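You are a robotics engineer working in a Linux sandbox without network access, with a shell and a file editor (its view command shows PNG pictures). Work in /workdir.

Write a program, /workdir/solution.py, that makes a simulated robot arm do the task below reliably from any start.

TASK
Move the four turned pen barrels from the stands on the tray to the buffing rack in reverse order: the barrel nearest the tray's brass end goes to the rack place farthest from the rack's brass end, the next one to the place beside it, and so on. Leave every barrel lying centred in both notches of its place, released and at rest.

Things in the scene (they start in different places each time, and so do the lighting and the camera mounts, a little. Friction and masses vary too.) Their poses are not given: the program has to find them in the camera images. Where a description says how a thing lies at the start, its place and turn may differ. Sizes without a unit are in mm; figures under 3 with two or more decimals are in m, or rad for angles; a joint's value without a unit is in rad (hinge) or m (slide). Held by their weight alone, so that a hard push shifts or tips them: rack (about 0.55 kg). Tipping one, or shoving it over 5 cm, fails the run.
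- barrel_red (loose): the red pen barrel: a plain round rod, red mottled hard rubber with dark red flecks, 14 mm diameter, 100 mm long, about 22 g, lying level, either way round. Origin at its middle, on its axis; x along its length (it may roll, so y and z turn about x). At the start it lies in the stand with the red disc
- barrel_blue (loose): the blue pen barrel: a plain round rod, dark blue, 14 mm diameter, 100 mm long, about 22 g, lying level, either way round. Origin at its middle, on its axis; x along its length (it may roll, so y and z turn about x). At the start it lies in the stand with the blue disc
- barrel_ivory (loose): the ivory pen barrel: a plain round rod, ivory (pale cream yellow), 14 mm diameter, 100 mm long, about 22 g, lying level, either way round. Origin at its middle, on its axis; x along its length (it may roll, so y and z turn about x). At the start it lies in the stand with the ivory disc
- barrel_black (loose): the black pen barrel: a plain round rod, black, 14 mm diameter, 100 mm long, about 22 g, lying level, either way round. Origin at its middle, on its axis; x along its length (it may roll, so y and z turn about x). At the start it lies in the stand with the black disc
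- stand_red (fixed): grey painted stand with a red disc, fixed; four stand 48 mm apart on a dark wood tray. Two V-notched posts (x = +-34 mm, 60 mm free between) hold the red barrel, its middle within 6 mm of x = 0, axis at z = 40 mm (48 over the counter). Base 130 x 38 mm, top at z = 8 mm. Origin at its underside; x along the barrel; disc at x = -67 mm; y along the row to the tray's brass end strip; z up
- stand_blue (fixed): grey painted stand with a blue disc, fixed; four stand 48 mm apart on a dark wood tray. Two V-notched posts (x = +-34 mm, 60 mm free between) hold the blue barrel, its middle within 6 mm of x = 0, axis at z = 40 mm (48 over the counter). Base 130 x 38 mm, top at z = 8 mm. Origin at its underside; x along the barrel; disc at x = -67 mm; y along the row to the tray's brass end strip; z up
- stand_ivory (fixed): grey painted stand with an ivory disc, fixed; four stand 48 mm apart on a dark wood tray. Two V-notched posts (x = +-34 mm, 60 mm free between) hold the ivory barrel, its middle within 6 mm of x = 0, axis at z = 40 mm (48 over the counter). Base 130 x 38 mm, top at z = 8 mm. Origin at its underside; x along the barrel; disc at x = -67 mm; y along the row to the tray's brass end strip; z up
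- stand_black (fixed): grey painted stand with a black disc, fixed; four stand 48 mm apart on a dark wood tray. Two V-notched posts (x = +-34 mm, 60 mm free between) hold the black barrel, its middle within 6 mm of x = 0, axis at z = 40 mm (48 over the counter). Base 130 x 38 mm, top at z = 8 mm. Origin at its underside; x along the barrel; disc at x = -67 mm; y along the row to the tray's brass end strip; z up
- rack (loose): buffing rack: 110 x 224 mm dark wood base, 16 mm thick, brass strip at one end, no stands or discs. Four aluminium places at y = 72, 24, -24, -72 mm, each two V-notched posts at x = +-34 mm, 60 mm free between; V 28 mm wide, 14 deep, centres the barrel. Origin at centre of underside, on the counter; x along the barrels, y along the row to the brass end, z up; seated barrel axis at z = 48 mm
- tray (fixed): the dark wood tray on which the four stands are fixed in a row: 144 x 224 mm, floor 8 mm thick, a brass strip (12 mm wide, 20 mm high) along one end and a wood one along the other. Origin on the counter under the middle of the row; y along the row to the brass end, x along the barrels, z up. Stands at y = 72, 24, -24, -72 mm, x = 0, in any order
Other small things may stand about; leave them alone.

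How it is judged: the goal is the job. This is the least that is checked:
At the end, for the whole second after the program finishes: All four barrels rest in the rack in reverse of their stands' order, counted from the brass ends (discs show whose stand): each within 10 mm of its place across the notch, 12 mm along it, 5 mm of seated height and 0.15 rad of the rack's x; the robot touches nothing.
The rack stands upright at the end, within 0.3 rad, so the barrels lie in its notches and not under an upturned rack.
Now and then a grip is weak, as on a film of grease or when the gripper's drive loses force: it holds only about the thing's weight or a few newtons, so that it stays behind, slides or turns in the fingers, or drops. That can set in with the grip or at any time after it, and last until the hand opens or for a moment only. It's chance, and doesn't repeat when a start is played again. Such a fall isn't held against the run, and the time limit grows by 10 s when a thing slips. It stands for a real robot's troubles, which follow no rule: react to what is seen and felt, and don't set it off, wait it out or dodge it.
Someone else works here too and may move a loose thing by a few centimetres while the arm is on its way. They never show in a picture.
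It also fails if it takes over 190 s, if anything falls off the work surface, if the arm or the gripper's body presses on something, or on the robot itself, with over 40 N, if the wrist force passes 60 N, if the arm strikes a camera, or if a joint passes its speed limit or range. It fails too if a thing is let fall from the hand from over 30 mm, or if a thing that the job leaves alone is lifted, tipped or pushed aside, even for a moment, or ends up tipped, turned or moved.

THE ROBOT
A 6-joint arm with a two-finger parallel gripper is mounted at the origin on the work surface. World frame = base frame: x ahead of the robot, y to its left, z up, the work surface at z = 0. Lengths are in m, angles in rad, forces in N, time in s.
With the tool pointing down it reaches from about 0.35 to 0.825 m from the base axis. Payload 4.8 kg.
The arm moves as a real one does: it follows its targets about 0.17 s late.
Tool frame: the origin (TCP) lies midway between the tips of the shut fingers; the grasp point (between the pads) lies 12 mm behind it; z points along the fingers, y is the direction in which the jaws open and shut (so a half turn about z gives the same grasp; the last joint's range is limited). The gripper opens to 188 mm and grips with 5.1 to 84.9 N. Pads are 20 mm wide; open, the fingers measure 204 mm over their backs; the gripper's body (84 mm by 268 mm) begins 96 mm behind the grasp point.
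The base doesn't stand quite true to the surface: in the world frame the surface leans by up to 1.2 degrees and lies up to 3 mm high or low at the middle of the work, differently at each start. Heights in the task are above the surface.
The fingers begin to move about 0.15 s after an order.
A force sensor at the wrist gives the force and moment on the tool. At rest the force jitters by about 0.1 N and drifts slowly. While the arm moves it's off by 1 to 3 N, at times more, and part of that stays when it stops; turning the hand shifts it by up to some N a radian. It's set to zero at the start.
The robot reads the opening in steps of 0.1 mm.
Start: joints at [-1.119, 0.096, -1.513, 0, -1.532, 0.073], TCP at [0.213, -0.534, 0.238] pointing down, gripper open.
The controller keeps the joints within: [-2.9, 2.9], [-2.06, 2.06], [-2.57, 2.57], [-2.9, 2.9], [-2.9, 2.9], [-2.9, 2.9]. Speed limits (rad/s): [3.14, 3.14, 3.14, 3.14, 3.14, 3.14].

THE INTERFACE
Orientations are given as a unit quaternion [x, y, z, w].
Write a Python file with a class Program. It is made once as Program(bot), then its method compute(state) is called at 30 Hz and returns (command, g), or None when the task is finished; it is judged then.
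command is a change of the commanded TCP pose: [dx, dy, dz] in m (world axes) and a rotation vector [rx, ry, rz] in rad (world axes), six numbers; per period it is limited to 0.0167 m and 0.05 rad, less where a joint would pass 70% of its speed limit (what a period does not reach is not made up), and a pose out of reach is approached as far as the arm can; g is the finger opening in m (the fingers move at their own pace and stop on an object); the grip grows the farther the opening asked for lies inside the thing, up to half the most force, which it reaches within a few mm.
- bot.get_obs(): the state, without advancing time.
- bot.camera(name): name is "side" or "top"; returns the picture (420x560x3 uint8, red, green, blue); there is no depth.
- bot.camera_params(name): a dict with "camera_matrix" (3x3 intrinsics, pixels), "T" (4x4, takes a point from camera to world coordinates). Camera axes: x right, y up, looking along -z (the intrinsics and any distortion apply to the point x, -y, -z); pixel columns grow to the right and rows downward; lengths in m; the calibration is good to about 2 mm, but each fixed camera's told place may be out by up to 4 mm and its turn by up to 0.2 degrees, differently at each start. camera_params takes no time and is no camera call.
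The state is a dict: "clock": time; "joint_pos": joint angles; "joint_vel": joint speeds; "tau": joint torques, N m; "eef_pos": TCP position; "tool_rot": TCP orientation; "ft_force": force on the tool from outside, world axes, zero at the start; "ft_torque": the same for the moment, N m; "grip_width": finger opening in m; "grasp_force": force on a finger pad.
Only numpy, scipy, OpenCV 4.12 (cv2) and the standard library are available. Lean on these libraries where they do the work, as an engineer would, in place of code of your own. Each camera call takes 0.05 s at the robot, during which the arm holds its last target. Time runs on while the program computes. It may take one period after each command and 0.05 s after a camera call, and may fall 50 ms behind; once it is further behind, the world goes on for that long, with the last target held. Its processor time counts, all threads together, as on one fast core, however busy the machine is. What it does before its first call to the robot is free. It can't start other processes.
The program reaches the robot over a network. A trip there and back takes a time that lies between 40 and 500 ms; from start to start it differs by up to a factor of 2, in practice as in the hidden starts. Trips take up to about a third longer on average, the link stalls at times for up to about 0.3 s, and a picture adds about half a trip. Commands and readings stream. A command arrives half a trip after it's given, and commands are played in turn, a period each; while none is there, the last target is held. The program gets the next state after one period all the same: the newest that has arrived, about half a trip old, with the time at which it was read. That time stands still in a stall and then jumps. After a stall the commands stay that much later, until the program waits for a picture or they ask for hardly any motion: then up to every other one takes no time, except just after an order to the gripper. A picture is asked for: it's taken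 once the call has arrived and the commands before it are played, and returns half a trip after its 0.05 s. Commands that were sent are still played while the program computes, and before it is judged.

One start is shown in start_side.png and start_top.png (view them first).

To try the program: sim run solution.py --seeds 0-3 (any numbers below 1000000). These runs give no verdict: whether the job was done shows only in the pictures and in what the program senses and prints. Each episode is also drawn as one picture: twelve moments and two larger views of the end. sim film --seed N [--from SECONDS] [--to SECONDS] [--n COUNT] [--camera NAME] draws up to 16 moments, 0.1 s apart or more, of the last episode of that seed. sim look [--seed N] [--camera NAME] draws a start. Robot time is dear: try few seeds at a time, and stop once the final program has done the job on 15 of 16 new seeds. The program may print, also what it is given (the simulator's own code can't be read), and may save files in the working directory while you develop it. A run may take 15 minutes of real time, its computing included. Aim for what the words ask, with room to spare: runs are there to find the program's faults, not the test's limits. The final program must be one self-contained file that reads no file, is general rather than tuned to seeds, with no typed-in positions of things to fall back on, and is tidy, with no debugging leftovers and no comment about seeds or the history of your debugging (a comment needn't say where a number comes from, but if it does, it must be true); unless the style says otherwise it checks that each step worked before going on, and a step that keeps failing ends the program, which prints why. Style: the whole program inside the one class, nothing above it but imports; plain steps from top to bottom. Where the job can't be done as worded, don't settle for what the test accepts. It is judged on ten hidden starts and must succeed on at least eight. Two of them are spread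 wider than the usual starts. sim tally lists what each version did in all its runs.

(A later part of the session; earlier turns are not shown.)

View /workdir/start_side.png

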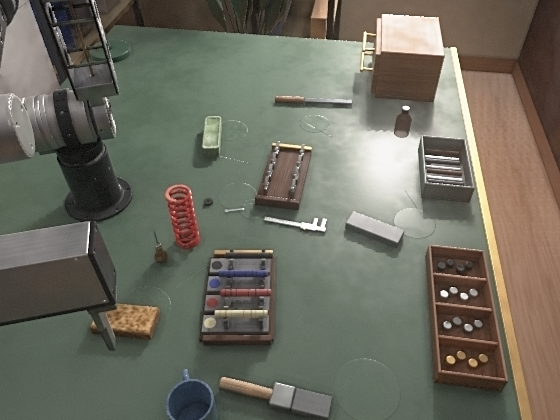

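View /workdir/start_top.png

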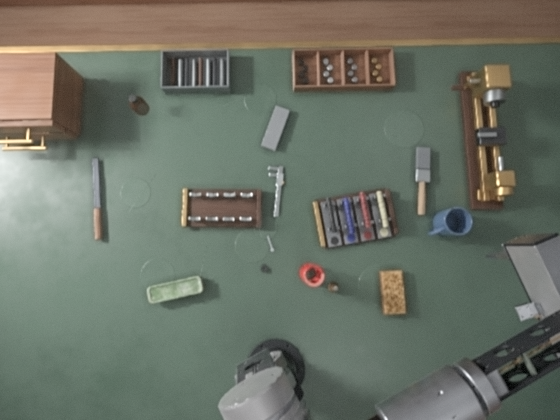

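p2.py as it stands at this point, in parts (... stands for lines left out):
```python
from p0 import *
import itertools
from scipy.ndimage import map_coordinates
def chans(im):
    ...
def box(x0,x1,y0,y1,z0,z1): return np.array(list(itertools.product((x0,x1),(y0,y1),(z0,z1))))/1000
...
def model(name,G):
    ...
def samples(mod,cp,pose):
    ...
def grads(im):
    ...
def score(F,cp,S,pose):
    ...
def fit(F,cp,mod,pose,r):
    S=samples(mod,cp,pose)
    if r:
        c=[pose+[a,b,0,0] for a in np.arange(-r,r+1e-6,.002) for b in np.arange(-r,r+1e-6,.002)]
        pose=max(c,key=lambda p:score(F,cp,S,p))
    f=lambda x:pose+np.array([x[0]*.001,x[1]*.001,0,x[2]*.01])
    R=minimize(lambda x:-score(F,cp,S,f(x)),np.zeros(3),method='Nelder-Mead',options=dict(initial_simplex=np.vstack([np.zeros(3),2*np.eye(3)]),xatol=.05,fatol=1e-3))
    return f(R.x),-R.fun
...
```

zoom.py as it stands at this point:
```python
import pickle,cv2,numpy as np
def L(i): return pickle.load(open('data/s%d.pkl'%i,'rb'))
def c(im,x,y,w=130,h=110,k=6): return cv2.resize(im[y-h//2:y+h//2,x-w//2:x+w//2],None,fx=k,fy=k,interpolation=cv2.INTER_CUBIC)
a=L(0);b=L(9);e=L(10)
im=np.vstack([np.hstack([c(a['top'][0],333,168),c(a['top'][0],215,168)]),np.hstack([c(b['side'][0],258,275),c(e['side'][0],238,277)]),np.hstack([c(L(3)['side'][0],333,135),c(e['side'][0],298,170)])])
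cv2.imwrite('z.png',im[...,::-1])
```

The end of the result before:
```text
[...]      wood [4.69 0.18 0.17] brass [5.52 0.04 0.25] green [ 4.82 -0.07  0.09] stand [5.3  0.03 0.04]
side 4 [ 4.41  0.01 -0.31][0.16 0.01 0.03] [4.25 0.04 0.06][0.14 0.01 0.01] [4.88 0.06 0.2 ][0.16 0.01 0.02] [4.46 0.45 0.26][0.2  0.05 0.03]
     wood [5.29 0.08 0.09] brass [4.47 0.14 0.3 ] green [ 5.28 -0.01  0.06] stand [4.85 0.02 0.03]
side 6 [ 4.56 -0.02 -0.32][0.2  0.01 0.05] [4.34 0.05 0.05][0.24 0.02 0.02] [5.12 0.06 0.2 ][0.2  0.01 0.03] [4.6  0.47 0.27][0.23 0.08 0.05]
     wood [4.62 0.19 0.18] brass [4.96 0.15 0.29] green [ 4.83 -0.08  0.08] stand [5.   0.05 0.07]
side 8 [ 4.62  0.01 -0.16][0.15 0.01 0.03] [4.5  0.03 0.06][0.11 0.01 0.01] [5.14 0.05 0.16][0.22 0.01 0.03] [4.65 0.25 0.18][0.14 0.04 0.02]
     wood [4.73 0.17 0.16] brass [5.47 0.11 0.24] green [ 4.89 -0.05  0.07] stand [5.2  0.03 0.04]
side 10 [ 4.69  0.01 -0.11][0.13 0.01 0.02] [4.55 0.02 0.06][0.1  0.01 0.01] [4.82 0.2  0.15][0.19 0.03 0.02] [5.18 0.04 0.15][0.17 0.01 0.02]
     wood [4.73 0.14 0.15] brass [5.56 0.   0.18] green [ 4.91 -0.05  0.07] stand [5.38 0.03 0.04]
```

```bash
cd /workdir; cat > solution.py <<'E'
import itertools

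import cv2
import numpy as np
from scipy.optimize import minimize
from scipy.spatial.transform import Rotation


class Program:
    """Moves four pen barrels from the tray's stands to the rack, in reverse order.

    Each round: look from the start pose, find the rack and every barrel, then move one
    barrel that is not yet in its place, from wherever it lies. Methods that take robot
    time are generators that yield one command per period.

    The pose of the tray or rack is [x, y, z, yaw]; a barrel is its two ends, a 2 x 3 array.
    """

    RATE = 30
    CAMERAS = ("top", "side")
    ROW = (0.072, 0.024, -0.024, -0.072)  # stands and places, from the brass end
    SEAT = 0.048                          # height of a seated barrel's axis
    STAND_TOP = 0.016
    RADIUS, LENGTH = 0.007, 0.100
    PAD = 0.012                           # grasp point behind the fingertips
    BODY = (-42, 42, -134, 134, -215, -108)  # gripper body in the tool frame, mm
    CARRY = 0.072                         # fingertip height that clears seated barrels
    LEAN = 0.021                          # steepest slope of the surface
    TRIES = 5                             # per barrel

    def __init__(self, bot):
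        cv2.setNumThreads(1)
        self.bot = bot
        self.lens = {c: {k: np.array(v, float) for k, v in bot.camera_params(c).items()}
                     for c in self.CAMERAS}
        self.opening = 0.040
        self.steps = self.run()

    def compute(self, state):
        self.state = state
        try:
            return next(self.steps), self.opening
        except StopIteration:
            print("Done: all four barrels are seen seated in the rack, in reverse order.")
        except RuntimeError as why:
            print(f"Stopped: {why}.")
        return None

    # ------------------------------------------------------------------ the job

    def run(self):
        self.aim, self.turn = self.tool()
        self.home = self.tool()
        self.photograph()
        self.learn_scene()
        yield from self.feel_tray_height()
        tries = [0] * 4
        while True:
            todo = [i for i in range(4) if not self.in_place(i)]
            if not todo:
                return
            i = min(todo, key=self.urgency)
            if tries[i] == self.TRIES:
                raise RuntimeError(f"barrel {i + 1} is not in its place after {tries[i]} tries")
            grasp = self.choose_grasp(i)
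            tries[i] += 1
            trouble = (yield from self.pick(i, grasp)) or (yield from self.place(i, grasp))
            if trouble:
                print(f"Barrel {i + 1}: {trouble}; looking again.")
            yield from self.let_go()
            yield from self.travel(*self.home)
            self.survey()

    def feel_tray_height(self):
        """Touch a stand's base on both sides of its barrel, then make the cameras agree."""
        grasp = self.choose_grasp(min(range(4), key=self.urgency))
        spot, turn = grasp["spot"], grasp["turn"]
        base = self.tray[2] + self.STAND_TOP
        yield from self.travel(self.at(spot, self.tray[2] + self.CARRY), turn)
        if not (yield from self.lower(base + 0.004, base - 0.012)):
            raise RuntimeError("the fingers did not find the stand's base")
        felt = self.state["eef_pos"][2]
        if felt > base + 0.014:
            raise RuntimeError("the fingers met something above the stand's base")
        yield from self.move([self.at(self.aim, felt + 0.020)], speed=0.1)
        self.align_cameras(felt - self.STAND_TOP)

    def pick(self, i, grasp):
        """Grip barrel i. Returns what went wrong, or None."""
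        spot, turn = grasp["spot"], grasp["turn"]
        self.opening = grasp["opening"]
        if np.linalg.norm(spot - self.aim) < 0.02:
            yield from self.reach([spot], turn, speed=0.1)
        else:
            yield from self.travel(self.at(spot, grasp["hover"]), turn)
            if (yield from self.lower(spot[2] + grasp["doubt"], spot[2])):
                felt = self.state["eef_pos"][2]
                yield from self.move([self.at(self.aim, felt + 0.001)])
                if felt > self.barrels[i][:, 2].mean() - 0.001:
                    self.blocked.append(grasp)
                    return "the fingers were blocked on the way down"
        self.opening = 0.0
        yield from self.wait_until(lambda: self.holding(grasp) or self.state["grip_width"] < 0.004, 2.5)
        yield from self.pause(0.2)
        if not self.holding(grasp):
            self.blocked.append(grasp)
            return "the fingers did not close on it"
        return None

    def place(self, i, grasp):
        """Carry the held barrel to its place and seat it. Returns what went wrong, or None."""
        spot, turn = self.seat_pose(i, grasp)
        height = self.carry_height(spot)
        yield from self.move([self.at(self.aim, height)], speed=0.15)
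        for _ in range(4):
            yield from self.reach([self.at(spot, height)], turn, speed=0.25,
                                  abort=lambda: not self.holding(grasp))
            if not self.holding(grasp):
                return "it slipped out on the way"
            if not self.rack_moved():
                break
            print("The rack has been moved; following it.")
            spot, turn = self.seat_pose(i, grasp)
        else:
            raise RuntimeError("the rack is seen in a different place at every look")
        yield from self.reach([self.at(spot, spot[2] + 0.018)], speed=0.1,
                              abort=lambda: not self.holding(grasp))
        touched = yield from self.lower(spot[2], spot[2] - 0.008, abort=lambda: not self.holding(grasp))
        if not self.holding(grasp):
            return "it slipped out over the rack"
        if not touched:
            return "no notch was felt under it"
        felt = self.state["eef_pos"][2]
        yield from self.move([self.at(self.aim, felt + 0.0005)])
        self.felt = felt - spot[2]
        return None

    def let_go(self):
        """Open just enough to free the barrel and rise clear of it."""
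        width = self.state["grip_width"]
        if self.opening == 0.0:
            self.opening = max(width, 2 * self.RADIUS) + 0.016
            if width > self.RADIUS and not (yield from self.wait_until(
                    lambda: self.state["grip_width"] > self.opening - 0.003, 3.0)):
                print("The fingers could not open fully.")
        yield from self.move([self.aim + [0, 0, 0.030]], speed=0.12)

    def holding(self, grasp):
        return (abs(self.state["grip_width"] - grasp["width"]) < 0.006
                and self.state["grasp_force"] > 0.02)

    # ------------------------------------------------------------------ planning

    def seat(self, holder, slot, along=0.0):
        """The ends of a barrel seated in a slot of the tray or rack."""
        return self.to_world(holder, [[along + s * self.LENGTH / 2, self.ROW[slot], self.SEAT]
                                      for s in (-1, 1)])

    def seated(self, ends, holder, slot, along=0.014):
        """Whether a barrel lies in both notches of a slot, at most `along` off their middle."""
        local = self.to_local(holder, ends) - [0, self.ROW[slot], self.SEAT]
        return abs(local[:, 0].mean()) < along and np.abs(local[:, 1:]).max() < 0.006

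    def in_place(self, i):
        return self.seated(self.barrels[i], self.rack, 3 - i, along=0.006)

    def urgency(self, i):
        """Sort key: strays first, as they may be in the way, then the longest carry."""
        at_home = self.seated(self.barrels[i], self.tray, i)
        return at_home, -self.barrels[i][:, 2].mean() * (not at_home), -np.linalg.norm(
            self.barrels[i].mean(0) - self.seat(self.rack, 3 - i).mean(0))

    @staticmethod
    def grasp_turn(ends, by_ends):
        """Tool orientation, as near to pointing down as can be, across or along a barrel."""
        axis = (ends[1] - ends[0]) / np.linalg.norm(ends[1] - ends[0])
        z = axis * axis[2] - [0, 0, 1]
        z /= np.linalg.norm(z)
        x = np.cross(axis, z) if by_ends else axis
        x = x if x[0] - 0.2 * x[1] > 0 else -x  # the half turn that suits the last joint
        return Rotation.from_matrix(np.column_stack([x, np.cross(z, x), z]))

    def choose_grasp(self, i):
        """The grasp with the most room: across the barrel or, failing that, by its ends."""
        ends = self.barrels[i]
        self.heights = self.height_map(i)
        snug = any(self.seated(ends, h, s) for h in (self.tray, self.rack) for s in range(4))
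        options = [(False, w, s, 0.0) for w in (0.040, 0.032, 0.025) for s in (0, 0.007, -0.007, 0.014, -0.014)]
        options += [(True, w, s, 0.3) for w in (0.128, 0.114) for s in (0, 0.004, -0.004)]
        best = None
        for by_ends, opening, shift, cost in options[:1] if snug else options:
            turn = self.grasp_turn(ends, by_ends)
            offset = np.array([shift, 0, self.PAD if snug else 0.008])
            spot = ends.mean(0) + turn.apply(offset)
            width = self.LENGTH if by_ends else 2 * self.RADIUS
            cost += 20 * abs(shift) + 0.006 / (opening - width) + self.crowding(spot, turn, opening)
            cost += sum(0.5 + 0.5 * (g["opening"] == opening) for g in self.blocked
                        if g["by_ends"] == by_ends and np.linalg.norm(g["spot"] - spot) < 0.004)
            if best is None or cost < best["cost"]:
                best = dict(spot=spot, turn=turn, opening=opening, width=width, offset=offset,
                            by_ends=by_ends, cost=cost, doubt=-0.012 if snug else 0.002,
                            hover=max(self.ground(spot) + self.CARRY, ends[:, 2].max() + 0.020))
        return best

    def seat_pose(self, i, grasp):
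        """Tool position and orientation that put the held barrel in its place."""
        ends = self.seat(self.rack, 3 - i)
        turn = self.grasp_turn(ends, grasp["by_ends"])
        return ends.mean(0) + turn.apply(grasp["offset"]), turn

    def crowding(self, spot, turn, opening):
        """How deep the open hand, grown by several margins, reaches into the height map."""
        cost = 0.0
        for margin in (0.0, 0.003, 0.006):
            fingers = [(x, s * y, -0.003) for s in (-1, 1)
                       for x in np.linspace(-0.010 - margin, 0.010 + margin, 7)
                       for y in np.linspace(opening / 2 - margin, opening / 2 + 0.008 + margin, 4)]
            body = list(itertools.product(np.linspace(-0.042 - margin, 0.042 + margin, 8),
                                          np.linspace(-0.134 - margin, 0.134 + margin, 22), [self.BODY[5] / 1000]))
            for part in (fingers, body):
                points = spot + turn.apply(part)
                hit = self.height_at(points) > points[:, 2]
                cost += 3 * hit.mean() + 0.3 * hit.any()
        return cost

    def carry_height(self, goal):
        """The lowest fingertip height at which barrel and hand clear all on the way to goal."""
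        height = max(self.aim[2] + 0.025, max(self.ground(self.aim), self.ground(goal)) + self.CARRY)
        for half_x, half_y, rise in ((0.06, 0.025, 0.0), (0.06, 0.14, 0.1)):
            outline = np.array(list(itertools.product(np.arange(-half_x, half_x, 0.008),
                                                      np.arange(-half_y, half_y, 0.008), [0])))
            swept = np.linspace(self.aim, goal, 40)[:, None] + self.turn.apply(outline)
            height = max(height, self.height_at(swept).max() + 0.012 - rise)
        return min(height, self.home[0][2])

    def ground(self, point):
        """Height of the surface under a point, from its heights under the tray and rack."""
        line = self.rack[:2] - self.tray[:2]
        return self.tray[2] + (self.rack[2] - self.tray[2]) * ((point[:2] - self.tray[:2]) @ line) / (line @ line)

    # ------------------------------------------------------------------ motion

    def tool(self):
        return np.array(self.state["eef_pos"]), Rotation.from_quat(self.state["tool_rot"])

    @staticmethod
    def at(point, height):
        return np.array([point[0], point[1], height])

    def pause(self, seconds):
        for _ in range(round(seconds * self.RATE)):
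            yield np.zeros(6)

    def wait_until(self, condition, seconds):
        for _ in range(round(seconds * self.RATE)):
            if condition():
                return True
            yield np.zeros(6)
        return False

    def move(self, waypoints, turn=None, speed=0.42, abort=lambda: False):
        """Stream a smooth path through waypoints, turning evenly on the way."""
        path = np.array([self.aim, *waypoints])
        spin = np.zeros(3) if turn is None else (turn * self.turn.inv()).as_rotvec()
        along = np.r_[0, np.cumsum(np.linalg.norm(np.diff(path, axis=0), axis=1) + 1e-9)]
        count = int(self.RATE * max(along[-1] / speed, np.linalg.norm(spin) / 1.0)) + 1
        share = np.linspace(0, 1, count + 1)
        poses = np.column_stack([np.interp(share * along[-1], along, c) for c in path.T] + [np.outer(share, spin)])
        ramp = np.hanning(min(16, 4 + 2 * count))[1:-1]
        for step in np.column_stack([np.convolve(c, ramp / ramp.sum()) for c in np.diff(poses, axis=0).T]):
            if abort():
                return
            self.aim = self.aim + step[:3]
            self.turn = Rotation.from_rotvec(step[3:]) * self.turn
            yield step

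    def reach(self, waypoints, turn=None, speed=0.42, abort=lambda: False):
        """Move, wait for the arm to get there, and make up what it fell short by."""
        goal, turn = waypoints[-1], self.turn if turn is None else turn

        def arrived():
            position, facing = self.tool()
            return (np.linalg.norm(position - goal) < 0.0013 and (facing * turn.inv()).magnitude() < 0.01
                    and np.abs(self.state["joint_vel"]).max() < 0.03)

        for _ in range(4):
            yield from self.move(waypoints, turn, speed, abort)
            if (yield from self.wait_until(lambda: arrived() or abort(), 1.3)):
                return
            yield from self.wait_until(lambda: np.abs(self.state["joint_vel"]).max() < 0.02, 1.0)
            self.aim, self.turn = self.tool()
            waypoints = [goal]
        if np.linalg.norm(self.aim - goal) > 0.004:
            raise RuntimeError(f"the arm cannot reach {np.round(goal, 3)}")

    def travel(self, goal, turn):
        """Rise to the start height, swing round the base, and come down on the goal."""
        height = self.home[0][2]
        radius = np.linspace(np.hypot(*self.aim[:2]), np.hypot(*goal[:2]), 8)
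        bearing = np.linspace(np.arctan2(self.aim[1], self.aim[0]), np.arctan2(goal[1], goal[0]), 8)
        arc = list(np.column_stack([radius * np.cos(bearing), radius * np.sin(bearing), np.full(8, height)]))
        if self.aim[2] < goal[2] - 0.05:
            yield from self.move([self.at(self.aim, height - 0.06)])
            yield from self.reach(arc + [goal], turn)
        else:
            yield from self.move(arc + [self.at(goal, height - 0.06)], turn)
            yield from self.reach([goal], turn)

    def lower(self, expected, lowest, abort=lambda: False):
        """Go down until something is felt (True) or the height `lowest` is reached (False).

        The target leads the measured height by a few mm only, and least near the height
        where contact is expected, so the force stays small however slow the link is.
        """
        forces = []
        for _ in range(5):
            forces.append(self.state["ft_force"][2])
            yield np.zeros(6)
        for _ in range(20 * self.RATE):
            height = self.state["eef_pos"][2]
            if self.state["ft_force"][2] - np.median(forces) > 2.0:
                return True
            if height < lowest + 0.0005 or abort():
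                return False
            lead = np.clip(0.0025 + 0.3 * (height - expected), 0.0025, 0.0065)
            step = np.clip(self.aim[2] - max(height - lead, lowest - 0.0015), 0, lead / 15)
            self.aim = self.aim - [0, 0, step]
            yield np.array([0, 0, -step, 0, 0, 0])
        raise RuntimeError("the arm does not go down")

    # ------------------------------------------------------------------ geometry

    @staticmethod
    def to_world(pose, points):
        return Rotation.from_euler("z", pose[3]).apply(points) + pose[:3]

    @staticmethod
    def to_local(pose, points):
        return Rotation.from_euler("z", -pose[3]).apply(points - pose[:3])

    @staticmethod
    def box(x0, x1, y0, y1, z0, z1):
        """Corners, in m, of a box given in mm."""
        return np.array(list(itertools.product((x0, x1), (y0, y1), (z0, z1)))) / 1000

    def project(self, camera, points):
        pose, matrix = self.lens[camera]["T"], self.lens[camera]["camera_matrix"]
        pixels = ((points - pose[:3, 3]) @ (pose[:3, :3] * [1, -1, -1] @ matrix.T).astype(points.dtype))
        return pixels[..., :2] / pixels[..., 2:]

    def slide(self, camera, point, height):
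        """The point at another height that the camera sees in the same direction."""
        eye = self.lens[camera]["T"][:3, 3]
        return eye + (point - eye) * ((height - eye[2]) / (point[..., 2] - eye[2]))[..., None]

    @staticmethod
    def sample(image, pixels):
        flat = pixels.reshape(-1, pixels.shape[-2], 2).astype(np.float32)
        return cv2.remap(image, flat, None, cv2.INTER_LINEAR).reshape(pixels.shape[:-1] + image.shape[2:])

    def silhouette(self, camera, solids, grow=0):
        """Mask of the pixels covered by convex solids, each given by its corners."""
        mask = np.zeros(self.pictures[camera].shape[:2], np.uint8)
        for corners in solids:
            cv2.fillConvexPoly(mask, cv2.convexHull(np.rint(self.project(camera, corners)).astype(np.int32)), 1)
        return cv2.dilate(mask, np.ones((2 * grow + 1,) * 2, np.uint8)) > 0

    def rod(self, ends):
        """Corners of a box round a barrel."""
        return ends.mean(0) + self.grasp_turn(ends, False).apply(self.box(-50, 50, -7, 7, -7, 7))

    def solids(self, name):
        """The tray or the rack as boxes in the world."""
        if name == "tray":
            boxes = [(-85, 59, -112, 112, 0, 8), (-78, 52, 100, 112, 0, 20), (-78, 52, -112, -100, 0, 20)]
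            boxes += [(-82, 48, 1000 * y - 19, 1000 * y + 19, 8, 16) for y in self.ROW]
        else:
            boxes = [(-55, 55, -112, 112, 0, 16), (-55, 55, 100, 112, 0, 24), (-55, 55, -112, -100, 0, 24)]
        boxes += [(x - 4, x + 4, 1000 * y - 17, 1000 * y + 17, 16, 53) for x in (-34, 34) for y in self.ROW]
        return [self.to_world(getattr(self, name), self.box(*b)) for b in boxes]

    @staticmethod
    def floor_grid(step, height):
        """Points on a level plane over the arm's reach; x by rows, y by columns."""
        x, y = np.meshgrid(np.arange(0.15, 1.0, step), np.arange(-0.75, 0.75, step), indexing="ij")
        return np.dstack([x, y, np.full_like(x, height)])

    # ------------------------------------------------------------------ seeing the tray and rack

    def photograph(self):
        self.pictures = {c: self.bot.camera(c).astype(np.float32) for c in self.CAMERAS}

    @staticmethod
    def colours(picture):
        """Log brightness, redness and yellowness; the last two hardly change in shadow."""
        red, green, blue = cv2.split(picture)
        light = (red + green + blue) / 3 + 20
        return np.dstack([np.log(light), (red - green) / light, ((red + green) / 2 - blue) / light])

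    def find_roughly(self, name):
        """Match a wooden rectangle with a brass end against the top picture, at every turn."""
        grid = self.floor_grid(0.005, self.STAND_TOP)
        seen = self.colours(self.sample(self.pictures["top"], self.project("top", grid)))
        seen = np.dstack([np.clip(seen[..., 1] / 0.12, -1, 1), np.clip(seen[..., 2] / 0.3, 0, 1)])
        left, right = (-0.085, 0.059) if name == "tray" else (-0.055, 0.055)
        u, v = np.mgrid[-32:33, -32:33] * 0.005
        found = []
        for yaw in np.arange(-np.pi, np.pi, np.pi / 30):
            x, y = np.cos(yaw) * u + np.sin(yaw) * v, np.cos(yaw) * v - np.sin(yaw) * u
            outside = np.maximum(np.maximum(left - x, x - right), abs(y) - 0.112)
            wood = (outside < 0) & ((outside > -0.008) if name == "tray" else (abs(abs(x) - 0.034) > 0.012))
            counter, brass = (outside > 0) & (outside < 0.016), (outside < 0) & (y > 0.1)
            rest = (outside < 0) & ~brass
            template = np.dstack([wood / wood.sum() - counter / counter.sum(),
                                  brass / brass.sum() - 2 * rest / rest.sum()])
            _, score, _, (col, row) = cv2.minMaxLoc(cv2.matchTemplate(seen, template.astype(np.float32), cv2.TM_CCORR))
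            found.append((score, *grid[row + 32, col + 32, :2], 0.0, yaw))
        return np.array(max(found)[1:])

    def outline(self, name, camera, pose):
        """Points on the edges a camera sees, each with its inward direction in the picture
        and the weights of the steps in redness, yellowness and brightness expected there."""
        red, yellow, bright = np.eye(3)
        if name == "rack":
            parts = [((-55, 55, -100, 100, 0, 16), red, [1]), ((-55, 55, -112, 112, 0, 24), red, [0]),
                     ((-55, 55, 100, 112, 24, 24), yellow, [0, 1])]
            parts += [((x - 4, x + 4, 1000 * y - 16, 1000 * y + 16, 38, 46), -red / 2, [1])
                      for x in (-34, 34) for y in self.ROW]
        else:
            parts = [((-85, 59, -100, 100, 0, 8), red, [1]), ((-78, 52, -112, 112, 0, 20), red, [0]),
                     ((-78, 52, 100, 112, 20, 20), yellow, [0, 1])]
            parts += [((-82, 48, 1000 * y - 19, 1000 * y + 19, 16, 16), bright / 2, [0, 1]) for y in self.ROW]
        marks = []
        for size, weights, directions in parts:
            corners = self.box(*size)
            pixels = self.project(camera, self.to_world(pose, corners))
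            hull = cv2.convexHull(pixels.astype(np.float32), returnPoints=False).ravel()
            for a, b in zip(hull, np.roll(hull, -1)):
                edge = corners[b] - corners[a]
                if np.argmax(abs(edge)) in directions:
                    inward = (pixels[b] - pixels[a])[::-1] * [-1, 1]
                    inward *= np.sign(inward @ (pixels.mean(0) - pixels[a])) / np.linalg.norm(inward)
                    count = int(np.linalg.norm(edge) / 0.006) + 1
                    marks += [(corners[a] + edge * (k + 0.5) / count, inward, weights) for k in range(count)]
        return [np.array(column, np.float32) for column in zip(*marks)]

    def edge_scorer(self, name, camera, pose, hidden=None):
        """A function that rates poses near `pose` by the contrast along their outline."""
        red, green, blue = cv2.split(cv2.GaussianBlur(self.pictures[camera], (0, 0), 0.6))
        image = np.dstack([(red - green) / 8, (red + green - 2 * blue) / 40, (red + green + blue) / 75])
        if hidden is not None:
            image[hidden] = np.nan
        points, inward, weights = self.outline(name, camera, pose)

        def rate(poses):
            x, y, z, yaw = np.atleast_2d(poses).astype(np.float32).T[..., None]
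            cos, sin = np.cos(yaw), np.sin(yaw)
            pixels = self.project(camera, np.dstack([x + cos * points[:, 0] - sin * points[:, 1],
                                                     y + sin * points[:, 0] + cos * points[:, 1], z + points[:, 2]]))
            step = self.sample(image, pixels + 0.8 * inward) - self.sample(image, pixels - 0.8 * inward)
            step = np.nan_to_num(np.einsum("pnc,nc->pn", step, weights))
            return (step / np.sqrt(np.sqrt(1 + step * step))).mean(1)
        return rate

    @staticmethod
    def fit(rate, pose, shift, spin=0.0):
        """The best-rated pose within a shift and a spin of `pose`, and its rating."""
        shifts = np.linspace(-shift, shift, 2 * round(shift / 0.003) + 1)
        spins = np.linspace(-spin, spin, 2 * round(spin / 0.04) + 1)
        poses = pose + np.array(list(itertools.product(shifts, shifts, [0], spins)))
        start = poses[np.argmax(np.concatenate([rate(p) for p in np.array_split(poses, len(spins))]))]
        scale = np.diag([0.002, 0.002, 0, 0.02])[[0, 1, 3]]
        best = minimize(lambda d: -rate(start + d @ scale)[0], np.zeros(3), method="Nelder-Mead",
                        options=dict(initial_simplex=np.eye(4, 3), xatol=0.05, fatol=1e-3))
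        return start + best.x @ scale, -best.fun

    def sight(self, name, height):
        """The tray's or rack's pose as each camera has it, if it stands at this height."""
        rough = self.find_roughly(name)
        rough[:3] = self.slide("top", rough[:3], height)
        top, score = self.fit(self.edge_scorer(name, "top", rough), rough, 0.009, 0.08)
        if score < 0.3:
            raise RuntimeError(f"the {name} is not to be seen")
        side, _ = self.fit(self.edge_scorer(name, "side", top), top, 0.021)
        return top, side

    def raised(self, camera, pose, height):
        return np.r_[self.slide(camera, pose[:3], height), pose[3]]

    def stereo_height(self, top, side):
        """The height at which the two cameras' lines of sight pass closest."""
        heights = np.linspace(-0.02, 0.02, 201)
        gaps = self.slide("top", top[:3], heights) - self.slide("side", side[:3], heights)
        return heights[np.argmin(np.linalg.norm(gaps, axis=1))]

    def align_cameras(self, height):
        """With the tray's true height known, split the cameras' disagreement between them."""
        views = {name: dict(zip(self.CAMERAS, pair)) for name, pair in self.views.items()}
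        seen = {c: self.slide(c, views["tray"][c][:3], height) for c in self.CAMERAS}
        for camera in self.CAMERAS:
            error = (seen["top"] + seen["side"]) / 2 - seen[camera]
            self.lens[camera]["T"][:3, 3] += error
            for name in views:
                views[name][camera][:3] += error
        self.tray = self.raised("top", views["tray"]["top"], height)
        limit = self.LEAN * np.linalg.norm(self.rack[:2] - self.tray[:2])
        level = np.clip(self.stereo_height(*views["rack"].values()), height - limit, height + limit)
        self.rack = self.raised("top", views["rack"]["top"], level)
        self.barrels = [self.best_in_slot(i, self.tray, i)[0] for i in range(4)]

    def rack_moved(self):
        """Look past the hovering hand; if the rack has moved, take its new pose."""
        self.photograph()
        position, turn = self.tool()
        hand = [position + turn.apply(self.box(*self.BODY))]
        scorers = [self.edge_scorer("rack", c, self.rack, self.silhouette(c, hand, 2)) for c in self.CAMERAS]

        def rate(poses):
            return sum(scorer(poses) for scorer in scorers)

        near, near_score = self.fit(rate, self.rack, 0.003)
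        far, far_score = self.fit(rate, self.rack, 0.06, 0.32)
        self.dbg = (near, near_score, far, far_score)
        pose = far if far_score > 1.1 * near_score else near
        if np.linalg.norm(pose[:2] - self.rack[:2]) + 0.07 * abs(pose[3] - self.rack[3]) < 0.005:
            return False
        self.rack = pose
        return True

    def height_map(self, without):
        """Heights of all but one barrel, on a 2 mm grid. Unknown things count as high as
        both cameras allow: up to where one of them sees the bare counter behind."""
        step = 0.002
        known = self.solids("tray") + self.solids("rack")
        rods = [self.rod(ends) for ends in self.barrels]
        grid = self.floor_grid(2 * step, 0.0)
        unknown = {}
        for camera in self.CAMERAS:
            seen = self.colours(cv2.GaussianBlur(self.overview[camera], (0, 0), 0.7))
            usual = self.colours(cv2.medianBlur(self.overview[camera].astype(np.uint8), 71).astype(np.float32))
            green = (seen[..., 1] < -0.05) & (seen[..., 2] > -0.03)
            bare = green | (np.abs(seen - usual) < [0.15, 0.03, 0.03]).all(2)
            unknown[camera] = (~bare & ~self.silhouette(camera, known + rods, 1)).astype(np.float32)
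        heights = np.full(grid.shape[:2], -0.02, np.float32)
        cells = np.ones(grid.shape[:2], bool)
        for level in np.arange(0.005, 0.2, 0.01):
            points = grid[cells] + [0, 0, level]
            filled = np.ones(len(points), bool)
            for camera in self.CAMERAS:
                col, row = np.rint(self.project(camera, points)).astype(int).T
                filled &= unknown[camera][row.clip(0, 419), col.clip(0, 559)] > 0.5
            cells[cells] = filled
            heights[cells] = level + 0.005
        heights = cv2.resize(heights, None, fx=2, fy=2, interpolation=cv2.INTER_NEAREST)
        for corners in known + rods[:without] + rods[without + 1:]:
            mask = np.zeros(heights.shape, np.uint8)
            cells = np.rint((corners[:, 1::-1] - grid[0, 0, 1::-1]) / step).astype(np.int32)
            cv2.fillConvexPoly(mask, cv2.convexHull(cells), 1)
            heights[mask > 0] = np.maximum(heights[mask > 0], corners[:, 2].max())
        return heights, grid[0, 0, :2], step

    def height_at(self, points):
        heights, corner, step = self.heights
        cells = np.rint((points[..., :2] - corner) / step).astype(int).clip(0, np.array(heights.shape) - 1)
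        return heights[cells[..., 0], cells[..., 1]]

    # ------------------------------------------------------------------ seeing the barrels

    def learn_scene(self):
        """From the first pictures: tray, rack, each barrel's colour, and the background."""
        self.views = {name: self.sight(name, 0.0) for name in ("tray", "rack")}
        self.tray, self.rack = (self.raised("top", top, self.stereo_height(top, side) / 2)
                                for top, side in self.views.values())
        self.tints, self.background = {}, {}
        for camera, tray in zip(self.CAMERAS, self.views["tray"]):
            seen = self.colours(self.pictures[camera])
            lines = [np.linspace(*self.seat(tray, i), 40)[5:-5] + [[[0, y, 0]] for y in (-0.003, 0, 0.003)]
                     for i in range(4)]
            self.tints[camera] = [np.median(self.sample(seen, self.project(camera, line)), (0, 1)) for line in lines]
            rods = [self.rod(self.seat(tray, i, s)) for i in range(4) for s in (-0.006, 0.006)]
            self.background[camera] = np.where(self.silhouette(camera, rods, 1)[..., None], -255, self.pictures[camera])
        self.overview = self.pictures
        self.weigh_pixels()
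        self.barrels = [self.seat(self.tray, i) for i in range(4)]
        self.blocked = []

    def weigh_pixels(self):
        """Per barrel and camera, a map of the pixels that have its colour and are not background."""
        self.evidence = [{} for _ in range(4)]
        for camera in self.CAMERAS:
            picture = self.pictures[camera]
            change = np.abs(cv2.GaussianBlur(picture - self.background[camera], (0, 0), 0.6)).max(2)
            new = np.clip((change - 5) / 10, 0, 1)
            seen = self.colours(picture)
            for i, tint in enumerate(self.tints[camera]):
                spread = np.r_[0.35, 0.04 + (0.25 if camera == "top" else 0.4) * np.abs(tint[1:])]
                distance = np.square((seen - tint) / spread.astype(np.float32)).sum(2)
                self.evidence[i][camera] = np.exp(-distance / 2) * new

    def rate_barrels(self, i, ends):
        """Rate n x 2 x 3 guesses for barrel i: evidence on the rod, less that around it."""
        axis = (ends[:, 1] - ends[:, 0])[:, None]
        axis = axis / np.linalg.norm(axis, axis=2, keepdims=True)
        middle = ends.mean(1, keepdims=True)
        score = 0
        for camera in self.CAMERAS:
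            across = np.cross(axis, middle - self.lens[camera]["T"][:3, 3])
            across /= np.linalg.norm(across, axis=2, keepdims=True)
            for alongs, acrosses, weight in ((np.linspace(-48, 48, 25), (-4, 0, 4), 1.0),
                                             (np.linspace(-45, 45, 10), (-11, 11), -0.4),
                                             ((-60, -56, -52, 52, 56, 60), (-3, 3), -0.2)):
                u, v = np.array(list(itertools.product(alongs, acrosses))).T[..., None] / 1000
                pixels = self.project(camera, middle + u * axis + v * across)
                score = score + weight * self.sample(self.evidence[i][camera], pixels).mean(1) / 2
        return score

    def best_in_slot(self, i, holder, slot):
        guesses = self.seat(holder, slot) + np.outer(
            np.linspace(-0.013, 0.013, 53), [np.cos(holder[3]), np.sin(holder[3]), 0])[:, None]
        scores = self.rate_barrels(i, guesses)
        return guesses[np.argmax(scores)], scores.max()

    def best_anywhere(self, i):
        """Find rods in the top view, try heights for both their ends, and refine the best."""
        grid = self.floor_grid(0.003, 0.02)
        seen = self.sample(self.evidence[i]["top"], self.project("top", grid))
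        u, v = np.mgrid[-20:21, -20:21] * 0.003
        peaks = []
        for yaw in np.arange(0, np.pi, np.pi / 24):
            x, y = np.cos(yaw) * u + np.sin(yaw) * v, np.cos(yaw) * v - np.sin(yaw) * u
            core, flank = (abs(x) < 0.05) & (abs(y) < 0.006), (abs(x) < 0.05) & (abs(abs(y) - 0.012) < 0.003)
            response = cv2.filter2D(seen, -1, core / core.sum() - 0.4 * flank / flank.sum())
            for _ in range(2):
                _, score, _, (col, row) = cv2.minMaxLoc(response)
                peaks.append((score, row, col, yaw))
                cv2.circle(response, (col, row), 5, 0, -1)
        found = []
        levels = np.array(list(itertools.product(np.arange(0.007, 0.075, 0.004), repeat=2)))
        levels = levels[abs(levels[:, 0] - levels[:, 1]) < 0.055]
        for _, row, col, yaw in sorted(peaks)[-8:]:
            flat = grid[row, col] + np.outer([-0.05, 0.05], [np.cos(yaw), np.sin(yaw), 0])
            guesses = self.slide("top", flat, levels + self.ground(grid[row, col]))
            scores = self.rate_barrels(i, guesses) - 0.5 * abs(levels[:, 0] - levels[:, 1])
            found.append((scores.max(), guesses[np.argmax(scores)]))
        refined = [self.refine_barrel(i, ends) for _, ends in sorted(found, key=lambda f: f[0])[-3:]]
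        return max(refined, key=lambda f: f[1])

    def refine_barrel(self, i, ends):
        """Pattern search that moves either end, or both, in ever smaller steps."""
        moves = np.array([np.outer(which, way) for which in ((1, 0), (0, 1), (1, 1), (0, 0))
                          for way in np.vstack([np.eye(3), -np.eye(3)])])
        for size in np.repeat([0.003, 0.0015, 0.0007], 5):
            guesses = ends + size * moves
            guesses[..., 2] = np.maximum(guesses[..., 2], self.ground(ends.mean(0)) + self.RADIUS)
            scores = self.rate_barrels(i, guesses) - 0.5 * abs(guesses[:, 0, 2] - guesses[:, 1, 2])
            ends = guesses[np.argmax(scores)]
        half = (ends[1] - ends[0]) * self.LENGTH / 2 / np.linalg.norm(ends[1] - ends[0])
        return ends.mean(0) + np.array([-half, half]), scores.max()

    def survey(self):
        """With the arm out of the way, find the rack and all four barrels."""
        self.photograph()
        self.overview = self.pictures
        self.rack, score = self.fit(self.edge_scorer("rack", "top", self.rack), self.rack, 0.06, 0.32)
        if score < 0.25:
            raise RuntimeError("the rack is no longer to be seen")
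        self.weigh_pixels()
        self.dbg = [score]
        all_seated = True
        for i in range(4):
            slots = [self.best_in_slot(i, h, s) for h in (self.tray, self.rack) for s in range(4)]
            ends, score = max(slots, key=lambda f: f[1])
            stray, stray_score = self.best_anywhere(i)
            self.dbg.append((round(score, 2), round(stray_score, 2)))
            if stray_score > 1.25 * score:
                ends, score, all_seated = stray, stray_score, False
            if score < 0.2:
                raise RuntimeError(f"barrel {i + 1} is not to be seen")
            self.barrels[i] = ends
        if all_seated:
            for camera in self.CAMERAS:
                bare = ~self.silhouette(camera, [self.rod(ends) for ends in self.barrels], 2)
                self.background[camera][bare] = self.pictures[camera][bare]
E
cat > harness.txt <<'E'

import pickle, time, copy
Base = Program
class Program(Base):
    DROPS = __DROPS__
    def __init__(s, bot):
        super().__init__(bot); s.rec=[]; s.log=[]; s.n=0; s.tag=''
        s.key='%d'%(abs(s.lens['top']['T'][0,3])*1e6); s.drop=None
    def say(s,*a): print('%.1f'%s.state['clock'],*a)
    def compute(s, st):
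        r=super().compute(st)
        s.log.append((s.tag,st['clock'],st['eef_pos'],st['ft_force'],st['grip_width'],st['grasp_force'],getattr(s,'aim',None)))
        if s.drop and r is not None and s.tag=='place':
            a,b,f=s.drop
            if np.linalg.norm(s.aim[:2]-a[:2])>f*np.linalg.norm(b[:2]-a[:2]): s.dn=8; s.drop=None; s.say('FORCED DROP')
        if getattr(s,'dn',0)>0 and r is not None: s.dn-=1; r=(r[0],0.022)
        if r is None:
            pickle.dump((s.rec,s.log),open('/workdir/data/run_%s_%d.pkl'%(s.key,time.time()),'wb')); s.say('key',s.key)
        return r
    def snap(s,kind):
        d={k:copy.deepcopy(v) for k,v in s.__dict__.items() if k in('lens','tray','rack','barrels','tints','state','home','blocked')}
        d['background']={c:v.astype('i2') for c,v in getattr(s,'background',{}).items()} if kind=='survey' else None
        s.rec.append([kind,d,None])
    def photograph(s):
        if s.tag!='survey': s.snap(s.tag or 'first')
        super().photograph(); s.rec[-1][2]={c:v.astype('u1') for c,v in s.pictures.items()}
    def survey(s):
        s.tag='survey'; s.snap('survey'); t=time.process_time(); r=s.rack.copy()
        try: super().survey()
        finally:
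            s.say('survey cpu %.2f'%(time.process_time()-t),'rack d',((s.rack-r)*1000).round(1),[np.round(x,2).tolist() for x in s.dbg])
            o=[]
            for i,e in enumerate(s.barrels):
                if s.seated(e,s.tray,i): o.append('T%.1f'%(1000*s.to_local(s.tray,e)[:,0].mean()))
                elif s.seated(e,s.rack,3-i): o.append('R%.1f'%(1000*s.to_local(s.rack,e)[:,0].mean()))
                else: o.append('STRAY'+str((e*1000).round().tolist()))
            print('     ',*o)
    def rack_moved(s):
        r=s.rack.copy(); m=super().rack_moved(); d=s.dbg
        if m or np.abs(d[0]-r)[:2].max()>.002 or d[1]<.4: s.say('hover',((d[0]-r)*1000).round(1),round(d[1],2),((d[2]-r)*1000).round(1),round(d[3],2))
        return m
    def align_cameras(s,h):
        t=s.tray.copy(); super().align_cameras(h); s.say('tray',s.tray.round(4),'d',((s.tray-t)*1000).round(1),'rack',s.rack.round(4),[round(1000*s.to_local(s.tray,e)[:,0].mean(),1) for e in s.barrels])
    def pick(s,i,g):
        s.tag='pick'
        if g['doubt']>0: s.say('grasp',i,{k:np.round(v,3).tolist() for k,v in g.items() if k!='turn'})
        return (yield from super().pick(i,g))
    def place(s,i,g):
        s.tag='place'; s.felt=None; k=len(s.log); h=s.carry_height(s.seat_pose(i,g)[0])
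        if s.n in s.DROPS: s.drop=(s.aim.copy(),s.seat_pose(i,g)[0],s.DROPS[s.n])
        s.n+=1
        r=yield from super().place(i,g)
        L=s.log[k:]
        s.say('placed',i,'h %.0f'%(h*1000),'felt',s.felt and round(s.felt*1000,1),'F',s.state['ft_force'].round(1),'minGF %.1f'%min(l[5] for l in L),'w %.1f-%.1f'%(1000*min(l[4] for l in L),1000*max(l[4] for l in L)))
        s.tag='leave'
        return r
E
cat > dev.sh <<'E'
#!/bin/bash
# usage: dev.sh seeds [drops]
D="$2"; [ -z "$D" ] && D="{}"
(cat solution.py; sed "s/__DROPS__/$D/" harness.txt) > dev.py; sim run dev.py --seeds $1
E
chmod +x dev.sh
cat > off.py <<'E'
import pickle,cv2,numpy as np,time
from solution import Program
np.set_printoptions(precision=4,suppress=True,linewidth=200)
class Bot:
    def __init__(s,d):s.d=d
    def camera(s,n):return s.d[n][0]
    def camera_params(s,n):return s.d[n][1]
if __name__=='__main__':
  ims=[]
  for i in range(12):
    d=pickle.load(open('data/s%d.pkl'%i,'rb'));p=Program(Bot(d));p.state=d['st'];p.home=p.tool();t=time.time();p.photograph();p.learn_scene()
    v=p.views;print(i,p.tray,p.rack,[((b-a)*1000).round(1) for a,b in v.values()],round(time.time()-t,2))
    p.align_cameras(p.tray[2]);t=time.time();p.survey();print('   ',[np.round(x,2).tolist() for x in p.dbg],round(time.time()-t,2),[round(1000*p.to_local(p.tray,e)[:,0].mean(),1) for e in p.barrels],end=' ')
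    t=time.time();hs=[]
    for k in range(4):
        g=p.choose_grasp(k);p.aim=g['spot'];p.turn=g['turn'];hs.append(round(p.carry_height(p.seat_pose(k,g)[0])*1000))
    print(hs,round((time.time()-t)/4,2));ims.append(cv2.applyColorMap(((p.heights[0][::-1,::-1]+.02)*1200).clip(0,255).astype('u1'),cv2.COLORMAP_JET))
  cv2.imwrite('z.png',np.vstack([np.hstack(ims[k:k+2]) for k in(0,2,4,6)]))
E
python3 off.py
```

View /workdir/z.png

```text
0 [ 0.6015 -0.1744 -0.0078  0.2537] [ 0.5996  0.1804 -0.0071 -0.0494] [array([  4.7, -12.9,   0. , -14.8]), array([  5. , -13.1,   0. ,  -2.7])] 0.84
    [0.49, [0.72, 0.72], [0.72, 0.76], [0.57, 0.62], [0.76, 0.82]] 2.29 [np.float64(0.5), np.float64(2.5), np.float64(-0.5), np.float64(1.5)] [65, 65, 65, 65] 0.13
1 [ 0.6187  0.202   0.003  -0.2807] [ 0.6473 -0.2094  0.0013  0.1261] [array([-4.9,  5.3,  0. , 12.7]), array([-4.8,  1. ,  0. ,  0.7])] 0.68
    [0.52, [0.62, 0.66], [0.63, 0.65], [0.6, 0.61], [0.48, 0.56]] 1.7 [np.float64(6.5), np.float64(4.5), np.float64(4.0), np.float64(9.0)] [82, 82, 82, 82] 0.1
2 [ 0.5775  0.087   0.0014 -0.2327] [ 0.623  -0.3075  0.0004 -0.255 ] [array([-1.5,  2.3,  0. , 12.4]), array([0.6, 0.9, 0. , 9.9])] 0.61
    [0.51, [0.6, 0.63], [0.55, 0.57], [0.37, 0.58], [0.5, 0.54]] 1.67 [np.float64(0.5), np.float64(-0.0), np.float64(5.2), np.float64(-2.5)] [102, 102, 92, 102] 0.09
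3 [ 0.3935 -0.2694 -0.0058  0.0436] [ 0.5671  0.312  -0.0055 -0.1931] [array([  3.4,  -9.5,   0. , -13.2]), array([ -1.2, -12. ,   0. ,  10.2])] 0.56
    [0.61, [0.52, 0.56], [0.43, 0.55], [0.59, 0.62], [0.69, 0.7]] 1.62 [np.float64(-1.5), np.float64(-3.4), np.float64(-4.5), np.float64(-5.0)] [66, 66, 66, 72] 0.1
4 [ 0.4678 -0.2107  0.0001  0.0047] [ 0.6294  0.1008 -0.0033 -0.0791] [array([ 0.8,  0.4,  0. , -4.5]), array([-0.5, -6.9,  0. ,  8.6])] 0.58
    [0.54, [0.66, 0.67], [0.46, 0.61], [0.61, 0.63], [0.59, 0.61]] 1.65 [np.float64(-3.5), np.float64(-3.5), np.float64(1.0), np.float64(-6.0)] [71, 72, 73, 73] 0.09
5 [ 0.4755 -0.2208 -0.0033 -0.1243] [ 0.575   0.2355  0.003  -0.2542] [array([ 2.8, -5.4,  0. ,  6.6]), array([-0.8,  6.2,  0. , 12.1])] 0.6
    [0.54, [0.63, 0.64], [0.49, 0.59], [0.68, 0.69], [0.7, 0.71]] 1.78 [np.float64(-4.5), np.float64(-9.5), np.float64(0.5), np.float64(-3.0)] [77, 78, 79, 80] 0.13
6 [ 0.5779  0.1718  0.0018 -0.2536] [ 0.61   -0.1145  0.0018 -0.2099] [array([ 3.9,  4.7,  0. , -9.4]), array([ 2.9,  4.2,  0. , -4.4])] 0.8
    [0.46, [0.69, 0.69], [0.48, 0.5], [0.66, 0.66], [0.66, 0.7]] 2.29 [np.float64(-0.0), np.float64(5.0), np.float64(5.5), np.float64(6.5)] [74, 74, 74, 74] 0.13
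7 [ 0.6104 -0.1809  0.0002 -0.1541] [0.642  0.2736 0.0027 0.1822] [array([-1. ,  0.1,  0. , -0.8]), array([-2.4,  5.2,  0. , -0.1])] 0.73
    [0.56, [0.71, 0.71], [0.55, 0.61], [0.71, 0.73], [0.71, 0.71]] 1.98 [np.float64(0.5), np.float64(2.0), np.float64(0.5), np.float64(3.0)] [82, 82, 82, 82] 0.13
8 [ 0.6177  0.2031 -0.0023  0.1548] [ 0.6661 -0.1612 -0.0013 -0.0722] [array([-0.5, -4.9,  0. ,  6.7]), array([-1. , -2.7,  0. ,  0.9])] 0.61
    [0.54, [0.64, 0.67], [0.65, 0.68], [0.59, 0.67], [0.44, 0.61]] 2.15 [np.float64(-0.5), np.float64(1.5), np.float64(-3.5), np.float64(-3.2)] [102, 102, 102, 102] 0.14
9 [ 0.495  -0.1787  0.0009  0.1519] [0.5362 0.2917 0.0009 0.2335] [array([-7. , -1. ,  0. , -7.6]), array([-9.6, -1.1,  0. , -6.1])] 0.83
    [0.53, [0.72, 0.72], [0.65, 0.66], [0.57, 0.63], [0.73, 0.74]] 2.26 [np.float64(3.5), np.float64(-3.0), np.float64(-6.5), np.float64(-2.5)] [73, 73, 73, 73] 0.14
10 [ 0.5161  0.1478  0.0062 -0.201 ] [ 0.4315 -0.204   0.0068  0.1884] [array([-2.5, 11.9,  0. , -1.4]), array([-2.6, 11.9,  0. ,  1.9])] 0.72
    [0.56, [0.58, 0.7], [0.64, 0.67], [0.61, 0.66], [0.59, 0.62]] 1.73 [np.float64(-1.5), np.float64(-2.5), np.float64(-2.0), np.float64(0.5)] [82, 82, 82, 79] 0.1
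11 [ 0.4371  0.1553 -0.0005 -0.2699] [ 0.5907 -0.2271  0.001  -0.2068] [array([5.4, 0.8, 0. , 3.8]), array([5.2, 3.6, 0. , 3. ])] 0.61
    [0.5, [0.53, 0.59], [0.57, 0.59], [0.55, 0.61], [0.57, 0.58]] 1.63 [np.float64(5.0), np.float64(-4.0), np.float64(1.0), np.float64(1.5)] [75, 75, 74, 74] 0.09
```

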